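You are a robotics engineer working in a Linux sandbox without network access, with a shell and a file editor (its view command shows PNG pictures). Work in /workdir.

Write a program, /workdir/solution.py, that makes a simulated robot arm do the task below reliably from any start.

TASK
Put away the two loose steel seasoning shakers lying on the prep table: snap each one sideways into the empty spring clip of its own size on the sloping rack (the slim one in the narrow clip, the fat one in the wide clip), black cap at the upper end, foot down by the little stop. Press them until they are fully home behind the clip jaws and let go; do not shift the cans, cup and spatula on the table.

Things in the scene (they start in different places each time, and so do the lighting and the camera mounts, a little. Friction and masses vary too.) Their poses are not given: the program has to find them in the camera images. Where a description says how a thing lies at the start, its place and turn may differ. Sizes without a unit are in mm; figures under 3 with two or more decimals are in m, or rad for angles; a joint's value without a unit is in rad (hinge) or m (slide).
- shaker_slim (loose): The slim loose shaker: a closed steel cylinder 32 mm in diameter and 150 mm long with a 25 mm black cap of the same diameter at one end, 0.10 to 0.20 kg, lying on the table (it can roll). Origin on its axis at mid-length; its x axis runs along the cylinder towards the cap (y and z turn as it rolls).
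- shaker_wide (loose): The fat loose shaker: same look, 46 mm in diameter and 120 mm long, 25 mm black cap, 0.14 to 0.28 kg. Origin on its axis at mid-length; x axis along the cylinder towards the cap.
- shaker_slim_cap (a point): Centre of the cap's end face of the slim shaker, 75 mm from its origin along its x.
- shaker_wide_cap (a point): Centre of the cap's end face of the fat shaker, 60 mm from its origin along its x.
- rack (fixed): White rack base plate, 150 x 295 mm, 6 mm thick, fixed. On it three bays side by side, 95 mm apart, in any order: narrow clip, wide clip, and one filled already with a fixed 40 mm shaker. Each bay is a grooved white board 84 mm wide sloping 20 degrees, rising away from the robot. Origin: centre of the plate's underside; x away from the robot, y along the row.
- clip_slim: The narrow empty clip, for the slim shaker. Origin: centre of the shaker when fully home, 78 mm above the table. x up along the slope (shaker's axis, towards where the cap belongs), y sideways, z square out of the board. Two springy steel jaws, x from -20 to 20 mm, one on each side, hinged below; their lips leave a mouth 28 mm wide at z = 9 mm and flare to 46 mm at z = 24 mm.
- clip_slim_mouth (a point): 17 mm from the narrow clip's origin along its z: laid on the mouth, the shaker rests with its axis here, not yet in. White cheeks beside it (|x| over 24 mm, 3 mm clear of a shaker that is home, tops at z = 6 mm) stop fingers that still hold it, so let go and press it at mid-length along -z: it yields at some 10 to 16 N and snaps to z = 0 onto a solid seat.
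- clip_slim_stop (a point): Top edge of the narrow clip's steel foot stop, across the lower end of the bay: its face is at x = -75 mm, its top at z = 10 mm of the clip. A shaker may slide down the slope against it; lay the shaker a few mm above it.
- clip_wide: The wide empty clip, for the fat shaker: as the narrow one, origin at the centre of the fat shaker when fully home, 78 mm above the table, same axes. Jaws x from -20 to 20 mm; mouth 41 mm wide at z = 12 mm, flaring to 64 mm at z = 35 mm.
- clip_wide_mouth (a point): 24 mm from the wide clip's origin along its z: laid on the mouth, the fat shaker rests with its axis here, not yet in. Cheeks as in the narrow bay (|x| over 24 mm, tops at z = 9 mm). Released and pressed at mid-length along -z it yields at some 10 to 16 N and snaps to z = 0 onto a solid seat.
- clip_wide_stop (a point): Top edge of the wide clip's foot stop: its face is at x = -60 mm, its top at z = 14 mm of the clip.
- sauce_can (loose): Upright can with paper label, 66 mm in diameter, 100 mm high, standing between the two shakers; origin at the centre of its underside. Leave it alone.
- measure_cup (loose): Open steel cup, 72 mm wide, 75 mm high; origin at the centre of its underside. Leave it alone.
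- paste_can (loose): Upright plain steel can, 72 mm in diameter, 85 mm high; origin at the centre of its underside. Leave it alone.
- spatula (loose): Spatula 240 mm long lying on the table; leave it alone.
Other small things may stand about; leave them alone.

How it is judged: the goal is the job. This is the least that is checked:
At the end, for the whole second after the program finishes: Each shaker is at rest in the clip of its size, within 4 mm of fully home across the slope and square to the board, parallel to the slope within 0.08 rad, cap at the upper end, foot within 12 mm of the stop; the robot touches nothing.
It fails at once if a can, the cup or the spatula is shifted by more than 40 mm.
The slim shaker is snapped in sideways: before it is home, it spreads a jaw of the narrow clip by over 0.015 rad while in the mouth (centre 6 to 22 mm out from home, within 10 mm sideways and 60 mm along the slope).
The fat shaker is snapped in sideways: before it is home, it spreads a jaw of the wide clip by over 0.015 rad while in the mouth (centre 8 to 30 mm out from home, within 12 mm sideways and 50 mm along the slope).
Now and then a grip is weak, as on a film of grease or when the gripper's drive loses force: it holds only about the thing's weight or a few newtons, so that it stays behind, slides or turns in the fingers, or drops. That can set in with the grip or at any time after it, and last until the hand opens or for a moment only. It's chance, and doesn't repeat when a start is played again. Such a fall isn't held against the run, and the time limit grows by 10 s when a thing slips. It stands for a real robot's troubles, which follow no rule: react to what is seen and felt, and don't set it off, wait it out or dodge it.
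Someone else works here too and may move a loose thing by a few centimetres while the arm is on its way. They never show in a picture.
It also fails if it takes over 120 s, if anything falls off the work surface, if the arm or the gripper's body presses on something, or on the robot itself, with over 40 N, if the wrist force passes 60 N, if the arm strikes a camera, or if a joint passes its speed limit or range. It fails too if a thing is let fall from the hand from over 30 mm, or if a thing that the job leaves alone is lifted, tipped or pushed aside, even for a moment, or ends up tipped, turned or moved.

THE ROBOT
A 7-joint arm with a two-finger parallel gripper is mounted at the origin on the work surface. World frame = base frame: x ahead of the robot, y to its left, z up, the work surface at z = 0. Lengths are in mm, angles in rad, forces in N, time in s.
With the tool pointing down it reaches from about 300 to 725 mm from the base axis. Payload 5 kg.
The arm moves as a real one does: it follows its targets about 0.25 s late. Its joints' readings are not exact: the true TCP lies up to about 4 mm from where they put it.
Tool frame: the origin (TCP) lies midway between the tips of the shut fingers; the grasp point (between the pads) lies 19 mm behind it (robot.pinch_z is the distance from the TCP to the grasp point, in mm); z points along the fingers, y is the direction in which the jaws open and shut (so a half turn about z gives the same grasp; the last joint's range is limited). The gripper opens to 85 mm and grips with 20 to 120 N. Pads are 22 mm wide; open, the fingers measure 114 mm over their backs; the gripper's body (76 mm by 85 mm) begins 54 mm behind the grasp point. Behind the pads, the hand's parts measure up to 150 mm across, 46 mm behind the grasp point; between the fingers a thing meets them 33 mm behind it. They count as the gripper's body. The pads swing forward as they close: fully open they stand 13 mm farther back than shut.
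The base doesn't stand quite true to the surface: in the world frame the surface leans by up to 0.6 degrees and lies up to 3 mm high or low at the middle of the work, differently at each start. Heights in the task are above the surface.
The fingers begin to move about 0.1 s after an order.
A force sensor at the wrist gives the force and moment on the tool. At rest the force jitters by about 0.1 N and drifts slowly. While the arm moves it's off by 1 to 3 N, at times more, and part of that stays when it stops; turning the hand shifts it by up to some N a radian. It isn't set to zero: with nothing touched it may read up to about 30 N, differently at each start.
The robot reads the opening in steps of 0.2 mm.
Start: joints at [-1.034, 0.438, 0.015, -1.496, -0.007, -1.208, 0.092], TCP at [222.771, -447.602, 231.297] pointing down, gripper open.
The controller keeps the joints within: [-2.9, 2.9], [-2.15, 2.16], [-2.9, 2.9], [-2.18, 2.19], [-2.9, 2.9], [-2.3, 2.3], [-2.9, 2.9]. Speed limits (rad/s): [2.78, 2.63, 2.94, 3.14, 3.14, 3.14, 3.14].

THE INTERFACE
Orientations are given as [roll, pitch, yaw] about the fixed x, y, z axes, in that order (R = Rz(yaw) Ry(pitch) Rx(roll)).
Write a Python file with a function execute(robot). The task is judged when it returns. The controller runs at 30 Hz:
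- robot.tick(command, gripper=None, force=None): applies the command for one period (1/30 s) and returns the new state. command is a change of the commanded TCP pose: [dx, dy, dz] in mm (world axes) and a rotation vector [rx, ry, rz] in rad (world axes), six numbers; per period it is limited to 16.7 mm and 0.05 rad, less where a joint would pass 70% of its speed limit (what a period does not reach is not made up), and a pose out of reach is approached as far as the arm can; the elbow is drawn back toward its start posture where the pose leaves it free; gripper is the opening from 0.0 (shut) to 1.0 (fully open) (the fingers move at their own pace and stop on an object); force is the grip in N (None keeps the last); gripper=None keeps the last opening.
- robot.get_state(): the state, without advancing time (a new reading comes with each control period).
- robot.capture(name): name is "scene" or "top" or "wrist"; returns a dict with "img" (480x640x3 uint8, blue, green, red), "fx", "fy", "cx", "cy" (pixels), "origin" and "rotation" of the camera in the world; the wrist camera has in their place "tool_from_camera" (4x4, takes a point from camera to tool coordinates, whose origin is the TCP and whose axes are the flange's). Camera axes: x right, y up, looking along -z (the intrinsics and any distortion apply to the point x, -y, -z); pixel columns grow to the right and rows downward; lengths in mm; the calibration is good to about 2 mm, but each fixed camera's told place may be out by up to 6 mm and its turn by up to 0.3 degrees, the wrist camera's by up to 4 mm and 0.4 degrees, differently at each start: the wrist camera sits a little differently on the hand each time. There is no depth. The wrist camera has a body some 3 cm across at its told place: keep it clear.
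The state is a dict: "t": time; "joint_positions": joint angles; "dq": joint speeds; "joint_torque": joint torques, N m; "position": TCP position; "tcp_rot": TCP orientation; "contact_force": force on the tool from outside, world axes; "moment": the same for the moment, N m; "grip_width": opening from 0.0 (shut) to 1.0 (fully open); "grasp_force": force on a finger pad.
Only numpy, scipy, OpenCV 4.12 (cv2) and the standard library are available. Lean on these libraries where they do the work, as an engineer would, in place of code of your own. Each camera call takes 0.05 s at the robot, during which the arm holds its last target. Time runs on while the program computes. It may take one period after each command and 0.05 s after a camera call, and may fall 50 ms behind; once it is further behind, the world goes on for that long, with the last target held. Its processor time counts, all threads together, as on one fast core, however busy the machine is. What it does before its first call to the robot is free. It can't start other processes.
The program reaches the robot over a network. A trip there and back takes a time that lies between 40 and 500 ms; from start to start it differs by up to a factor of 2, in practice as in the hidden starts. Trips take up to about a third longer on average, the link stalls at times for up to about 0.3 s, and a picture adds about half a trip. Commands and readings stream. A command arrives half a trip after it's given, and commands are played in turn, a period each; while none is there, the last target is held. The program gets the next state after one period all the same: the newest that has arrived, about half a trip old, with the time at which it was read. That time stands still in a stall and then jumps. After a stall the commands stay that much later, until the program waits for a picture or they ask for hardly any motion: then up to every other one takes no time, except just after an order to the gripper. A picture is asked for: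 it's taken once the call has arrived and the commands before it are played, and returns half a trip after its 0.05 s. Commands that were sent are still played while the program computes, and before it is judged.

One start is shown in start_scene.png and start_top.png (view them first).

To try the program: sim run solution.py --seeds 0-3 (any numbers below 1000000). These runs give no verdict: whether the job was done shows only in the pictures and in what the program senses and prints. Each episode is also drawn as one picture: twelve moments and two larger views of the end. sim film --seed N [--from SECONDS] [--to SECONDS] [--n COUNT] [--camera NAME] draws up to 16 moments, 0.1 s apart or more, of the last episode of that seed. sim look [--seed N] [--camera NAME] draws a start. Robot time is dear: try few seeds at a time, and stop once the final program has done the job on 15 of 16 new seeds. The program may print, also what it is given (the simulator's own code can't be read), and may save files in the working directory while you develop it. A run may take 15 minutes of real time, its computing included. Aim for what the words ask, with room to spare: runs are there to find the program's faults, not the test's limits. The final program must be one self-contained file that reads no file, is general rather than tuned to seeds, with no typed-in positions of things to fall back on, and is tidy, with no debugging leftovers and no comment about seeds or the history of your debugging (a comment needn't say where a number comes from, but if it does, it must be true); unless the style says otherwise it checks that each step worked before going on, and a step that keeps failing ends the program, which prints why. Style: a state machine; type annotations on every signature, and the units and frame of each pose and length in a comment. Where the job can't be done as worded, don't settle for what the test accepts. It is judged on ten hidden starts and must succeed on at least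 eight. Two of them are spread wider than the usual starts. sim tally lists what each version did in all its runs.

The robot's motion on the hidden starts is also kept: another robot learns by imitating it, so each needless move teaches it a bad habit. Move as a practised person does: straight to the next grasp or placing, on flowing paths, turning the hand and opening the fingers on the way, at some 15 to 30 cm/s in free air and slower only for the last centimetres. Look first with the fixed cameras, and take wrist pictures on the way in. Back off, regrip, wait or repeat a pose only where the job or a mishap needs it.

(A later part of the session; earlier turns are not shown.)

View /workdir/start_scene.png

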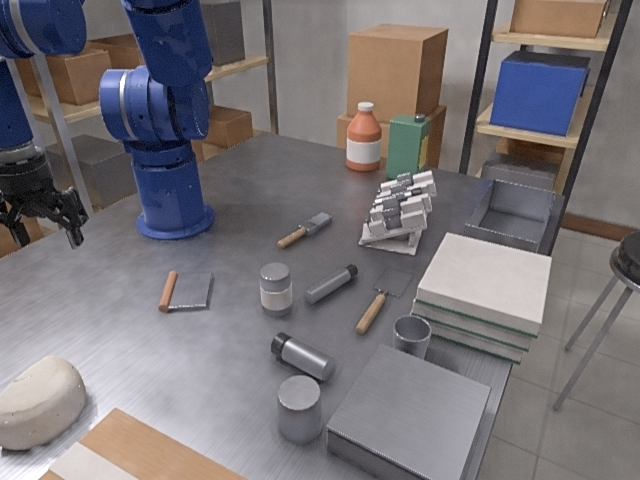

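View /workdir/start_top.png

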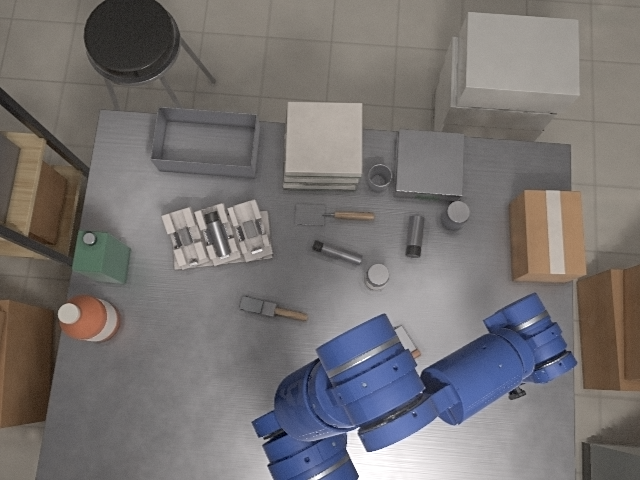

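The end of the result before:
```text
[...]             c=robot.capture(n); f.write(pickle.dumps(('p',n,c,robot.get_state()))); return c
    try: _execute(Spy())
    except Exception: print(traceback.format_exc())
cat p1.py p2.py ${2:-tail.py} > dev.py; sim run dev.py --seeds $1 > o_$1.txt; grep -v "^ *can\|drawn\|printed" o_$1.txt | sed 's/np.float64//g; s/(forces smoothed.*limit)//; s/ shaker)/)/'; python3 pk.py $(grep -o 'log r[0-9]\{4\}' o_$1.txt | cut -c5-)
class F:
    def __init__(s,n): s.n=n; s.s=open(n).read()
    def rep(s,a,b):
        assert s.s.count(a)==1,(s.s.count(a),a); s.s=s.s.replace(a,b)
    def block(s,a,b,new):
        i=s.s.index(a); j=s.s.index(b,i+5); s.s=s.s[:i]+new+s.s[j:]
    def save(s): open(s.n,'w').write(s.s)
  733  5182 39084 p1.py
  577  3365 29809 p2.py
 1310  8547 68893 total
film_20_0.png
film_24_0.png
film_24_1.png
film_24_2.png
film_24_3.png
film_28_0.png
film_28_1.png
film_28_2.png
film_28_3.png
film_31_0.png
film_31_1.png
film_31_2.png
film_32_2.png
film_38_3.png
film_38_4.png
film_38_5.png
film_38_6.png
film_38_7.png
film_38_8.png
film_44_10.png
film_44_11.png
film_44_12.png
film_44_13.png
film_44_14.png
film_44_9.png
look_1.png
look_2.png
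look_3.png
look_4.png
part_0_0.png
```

```bash
cd /workdir && sed -n 326,484p p1.py; cat t6.py; ls -t d | head -10
```

View /workdir/pics/film_44_12.png

```text
    tone = cv2.morphologyEx(cv2.GaussianBlur(tone, (0, 0), 1.0), cv2.MORPH_CLOSE, np.ones((4, 4)))
    depth = cv2.morphologyEx(tone, cv2.MORPH_BLACKHAT, cv2.getStructuringElement(cv2.MORPH_ELLIPSE, (21, 21)))
    return grid[peaks(cv2.GaussianBlur(depth, (0, 0), 2.5), count, 9)]


# ---------------------------------------------------------------------------- cylinders

def cylinder_points(eye: Array, centre: Array, axis: Array, radius: float,
                    along: Array, around: Array, scale: Array | float = 1.0) -> tuple[Array, Array]:
    """Points on (n, 3) cylinders and their tangents round the axis.

    along is in mm from the centre; around is 0 facing the eye and +-1 on the outline.
    """
    to_eye = eye - centre
    to_eye = to_eye - (to_eye * axis).sum(-1, keepdims=True) * axis
    distance = np.linalg.norm(to_eye, axis=-1, keepdims=True)
    front = (to_eye / distance)[:, None]
    side = np.cross(axis[:, None], front)
    angle = (np.arccos(np.minimum(radius / distance, 0.9)) * around)[..., None]
    cos, sin = np.cos(angle), np.sin(angle)
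    radial = (cos * front + sin * side) * (radius * np.reshape(scale, (-1, 1)))
    return centre[:, None] + along[:, None] * axis[:, None] + radial, cos * side - sin * front


def shaker_edges(eye: Array, centre: Array, axis: Array, size: Size, n: int) -> tuple[Array, Array]:
    """Outline of shakers: 2 n points on either side, then n each on the foot, the cap's rim and its end."""
    half, arc = size.length / 2, np.linspace(-0.7, 0.7, n)
    run = np.linspace(-half + 4, half - 4, 2 * n)
    along = np.r_[run, run, np.full(n, 1.2 - half), np.full(n, half - CAP), np.full(n, half - 0.6)]
    around = np.r_[np.ones(2 * n), -np.ones(2 * n), arc, arc, arc]
    scale = np.r_[np.full(4 * n, 0.98), np.ones(3 * n)]
    points, tangents = cylinder_points(eye, centre, axis, size.radius, along, around, scale)
    tangents[:, :4 * n] = axis[:, None]
    return points, tangents


def shaker_score(view: View, centre: Array, axis: Array, size: Size, reach: float) -> Array:
    """Evidence for shakers at (n, 3) poses: an outline, a body streaked lengthwise, a cap darker than all around."""
    edges = view.edge_support(*shaker_edges(view.origin, centre, axis, size, 5), reach).mean(1)
    half, wide = size.length / 2, 1.0 + 6.0 / size.radius
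    cap = [(half - s, a, 1.0) for s in (5, 13, 22) for a in (-0.55, -0.2, 0.2, 0.55)]
    body = [(half - s, a, 1.0) for s in (36, 50, size.length - 35) for a in (-0.6, -0.3, 0.0, 0.3, 0.6)]
    ring = [(half - s, a, wide) for s in (-6, 6, 18) for a in (-1.0, 1.0)] + [(half + 9, a, 1.0) for a in (-0.4, 0.4)]
    points, _ = cylinder_points(view.origin, centre, axis, size.radius, *np.array(cap + body + ring).T)
    pixels = view.project(points)
    tone, seen = view.sample(view.tone, pixels), view.sample(view.clear, pixels)
    dark, steel, outside = ((tone * seen)[:, part].sum(1) / (seen[:, part].sum(1) + 1e-6)
                            for part in (slice(0, 12), slice(12, 22), slice(27, 35)))
    contrast = np.tanh((steel - dark) / 0.7) * np.tanh(np.maximum(outside - dark, 0.0) / 0.7)
    in_view = (seen[:, :12].sum(1) > 7.5) & (seen[:, 12:22].sum(1) > 2.5)
    streaks = view.alignment(view.streaks, points[:, 12:27], axis[:, None]).sum(1) / np.maximum(seen[:, 12:27].sum(1), 8)
    return edges + (0.1 + 0.35 * np.maximum(streaks, 0.0)) * contrast * in_view


def lying(params: Array, size: Size) -> tuple[Array, Array]:
    """Centres and axes of shakers on the table, from rows of cap x, cap y (mm, world) and heading."""
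    axis = heading(params[:, 2])
    cap = np.c_[params[:, :2], np.full(len(params), size.radius)]
    return cap - axis * (size.length - CAP) / 2, axis


def search_table(view: View, size: Size, spots: Array, reach: float, keep: int, trials: int) -> tuple[Array, Array]:
    """The best lying poses (see `lying`) with the cap near one of the spots, and their scores."""
    def score(params: Array, width: float) -> Array:
        return shaker_score(view, *lying(params, size), size, width)

    sectors = 6
    rows = np.array([(x, y, yaw) for x, y, _ in spots for yaw in np.linspace(0, 2 * np.pi, 8 * sectors, False)])
    best = score(rows, 2.5 * reach).reshape(-1, 8).argmax(1)
    rows = rows[best + 8 * np.arange(len(best))]
    rows, _ = climb(lambda p: score(p, 2.5 * reach), rows, (7.0, 7.0, 0.12), 1, trials)
    rows, _ = climb(lambda p: score(p, 2 * reach), rows[:3 * keep], (5.0, 5.0, 0.08), 2, trials)
    return climb(lambda p: score(p, reach), rows[:keep], (4.0, 4.0, 0.05), 6, 3 * trials // 2)


def find_shaker(views: Sequence[View], size: Size, rack: Rack, spots: Sequence[Array]) -> list[tuple[float, Cylinder]]:
    """Candidates for a shaker on the table with the evidence of both fixed cameras, best first."""
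    found = []
    for view, other, near in zip(views, views[::-1], spots):
        rows, scores = search_table(view, size, near, 0.8, 10, 16)
        for i, (row, score) in enumerate(zip(rows, scores)):
            if any(np.all(np.abs(row - earlier) < (8.0, 8.0, 0.15)) for earlier in rows[:i]):
                continue
            seen, second = climb(lambda p: shaker_score(other, *lying(p, size), size, 0.8),
                                 row[None], (6.0, 6.0, 0.02), 4, 50)
            weights = np.maximum([score, second[0]], 0.01)
            centre, axis = lying(np.average([row, seen[0]], 0, weights ** 2)[None], size)
            if rack.distance(centre[0]) > 0:
                found.append((float(weights.sum()), Cylinder(centre[0], axis[0], size.radius, size.length)))
    return sorted(found, key=lambda item: -item[0])


def cap_spots(view: View, rack: Rack) -> Array:
    """Dark spots on the table, off the rack (mm, world)."""
    spots = dark_spots(view, WORK_AREA, 28.0, 28)
    return spots[rack.distance(spots) > 5.0][:14]


def fit_shaker(view: View, guess: Cylinder, size: Size, height_slack: float,
               rise_slack: float) -> tuple[Cylinder, float]:
    """Refine a shaker's pose in a wrist picture; returns it and the evidence for it (see `shaker_score`)."""
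    def model(x: Array) -> tuple[Array, Array]:
        points, tangents = shaker_edges(view.origin, x[None, :3], heading(x[3], x[4])[None], size, n)
        return points[0], tangents[0]

    n = 12
    on_cap = np.linspace(size.length - 4, 4, 2 * n) < CAP - 5
    polarity = np.r_[1.0 * on_cap, -1.0 * on_cap, np.zeros(n), np.ones(n), -np.ones(n)]
    start = np.r_[guess.centre, yaw_of(guess.axis), np.arcsin(guess.axis[2])]
    x, _ = fit_edges(view, model, start, (8.0, 8.0, height_slack, 0.1, rise_slack), (7, 4, 3), polarity)
    seen = replace(guess, centre=x[:3], axis=heading(x[3], x[4]))
    return seen, float(shaker_score(view, seen.centre[None], seen.axis[None], size, 2.0)[0])


def locate_on_table(view: View, size: Size, expected: Cylinder, span: float) -> tuple[Cylinder, float]:
    """A shaker lying within `span` mm of where it is expected, in a wrist picture, and the evidence for it."""
    x, y = expected.centre[:2]
    spots = dark_spots(view, (x - span, x + span, y - span, y + span), 1.6 * size.radius, 4)
    rows, _ = search_table(view, size, spots, 2.0, 4, 40)
    as_expected = np.array([(*spot[:2], yaw_of(expected.axis)) for spot in spots[:2]])
    for reach, spread in ((4.0, (7.0, 7.0, 0.1)), (2.0, (5.0, 5.0, 0.04)), (2.0, (2.0, 2.0, 0.03))):
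        as_expected, _ = climb(lambda p: shaker_score(view, *lying(p, size), size, reach), as_expected, spread, 3, 70)
    fits = [fit_shaker(view, Cylinder(centre, axis, size.radius, size.length), size, 3.0, 0.003)
            for centre, axis in zip(*lying(np.vstack([rows[:2], as_expected[:1]]), size))]
    return max(fits, key=lambda fit: fit[1] + 0.05 * (fit[0].axis @ expected.axis > 0.85))


def locate_near(view: View, guess: Cylinder, size: Size, height_slack: float) -> tuple[Cylinder, float]:
    """A shaker that may have slid along its axis or tipped a little, in a wrist picture, and the evidence."""
    frame = Pose(guess.centre, turn("ZY", [yaw_of(guess.axis), -np.arcsin(guess.axis[2])]))

    def poses(p: Array) -> tuple[Array, Array]:
        return frame.apply(p[:, :3]), heading(p[:, 3], p[:, 4]) @ frame.rot.T

    rows = np.outer(np.arange(-20.0, 21.0), [1, 0, 0, 0, 0])
    rows = rows[[shaker_score(view, *poses(rows), size, 3.0).argmax()]]
    rows, _ = climb(lambda p: shaker_score(view, *poses(p), size, 2.0), rows,
                    (1.0, 1.0, 0.4 * height_slack, 0.015, 0.01), 4, 40)
    centre, axis = poses(rows)
    return fit_shaker(view, replace(guess, centre=centre[0], axis=axis[0]), size, height_slack, 0.04)


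def locate_in_hand(view: View, held: Cylinder, tool: Pose) -> tuple[Cylinder, float]:
    """A shaker held by its cap end (mm, tool frame) after any slide or turn between the pads, and the evidence.

    Only the cap shows: its outline against the white rack, the near rim of its end and the groove under it.
    """
    half, arc, run = held.length / 2, np.linspace(-0.8, 0.8, 12), np.array([4.0, 8.0, 12.0])
    along = np.r_[half - run, half - run, np.full(24, half - 0.6), np.full(12, half - CAP)]
    around = np.r_[np.ones(3), -np.ones(3), 2.2 + arc, arc, arc]
    pivot = np.array([0.0, 0.0, held.centre[2]])

    def poses(p: Array) -> tuple[Array, Array]:
        axis = heading(p[:, 3], p[:, 2])
        return pivot + axis * p[:, :1] + p[:, 1:2] * [0, 1, 0], axis

    def score(p: Array) -> Array:
        centre, axis = poses(p)
        points, tangents = cylinder_points(view.origin, tool.apply(centre), axis @ tool.rot.T, held.radius, along, around)
from t3 import *
import glob,os
def wv(c,m,s): t=pose(s); return wrist_view(c,m,t,t.apply(hand_corners(s['grip_width']*85,1.5)[:-1]))
if __name__=='__main__':
  for name in "r1452 r0704 r4459".split():
    T,P=run(name); m=quiet(calibrate_wrist,P[2][1],85)
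    for k,c,s in P[3:]:
        w=s['grip_width']*85
        if k!='wrist' or abs(s['position'][2]-125)>4 or w<45: continue
        z=SLIM if w<58 else WIDE; v=wv(c,m,s); t=time.process_time()
        R=[locate_on_table(v,z,Cylinder(s['position'],pose(s).rot[:,0],1,1),170) for _ in range(8)]; t=(time.process_time()-t)/4
        b=max(R,key=lambda r:r[1])[0]; cap=b.centre+b.axis*(z.length-CAP)/2
        rows=np.array([(cap[0],cap[1],yaw_of(b.axis)+d) for d in np.arange(.8,5.6,.4)])
        _,ws=climb(lambda p:shaker_score(v,*lying(p,z),z,2.),rows,(4,4,.05),5,30)
        o=locate_on_table(v,SLIM if z is WIDE else WIDE,Cylinder(s['position'],pose(s).rot[:,0],1,1),170)[1]
        print(name,round(s['t'],1),z.name,[round(e,2) for _,e in R],np.ptp([r.centre for r,_ in R],axis=0),round(np.ptp([wrap(yaw_of(r.axis)-yaw_of(b.axis)) for r,_ in R]),3),'wrong',round(ws[0],2),'othersize',round(o,2),round(t,2))
r2632.pkl
r3751.pkl
r3720.pkl
r5080.pkl
r0274.pkl
r5049.pkl
r4459.pkl
r0835.pkl
r6984.pkl
r0704.pkl
```

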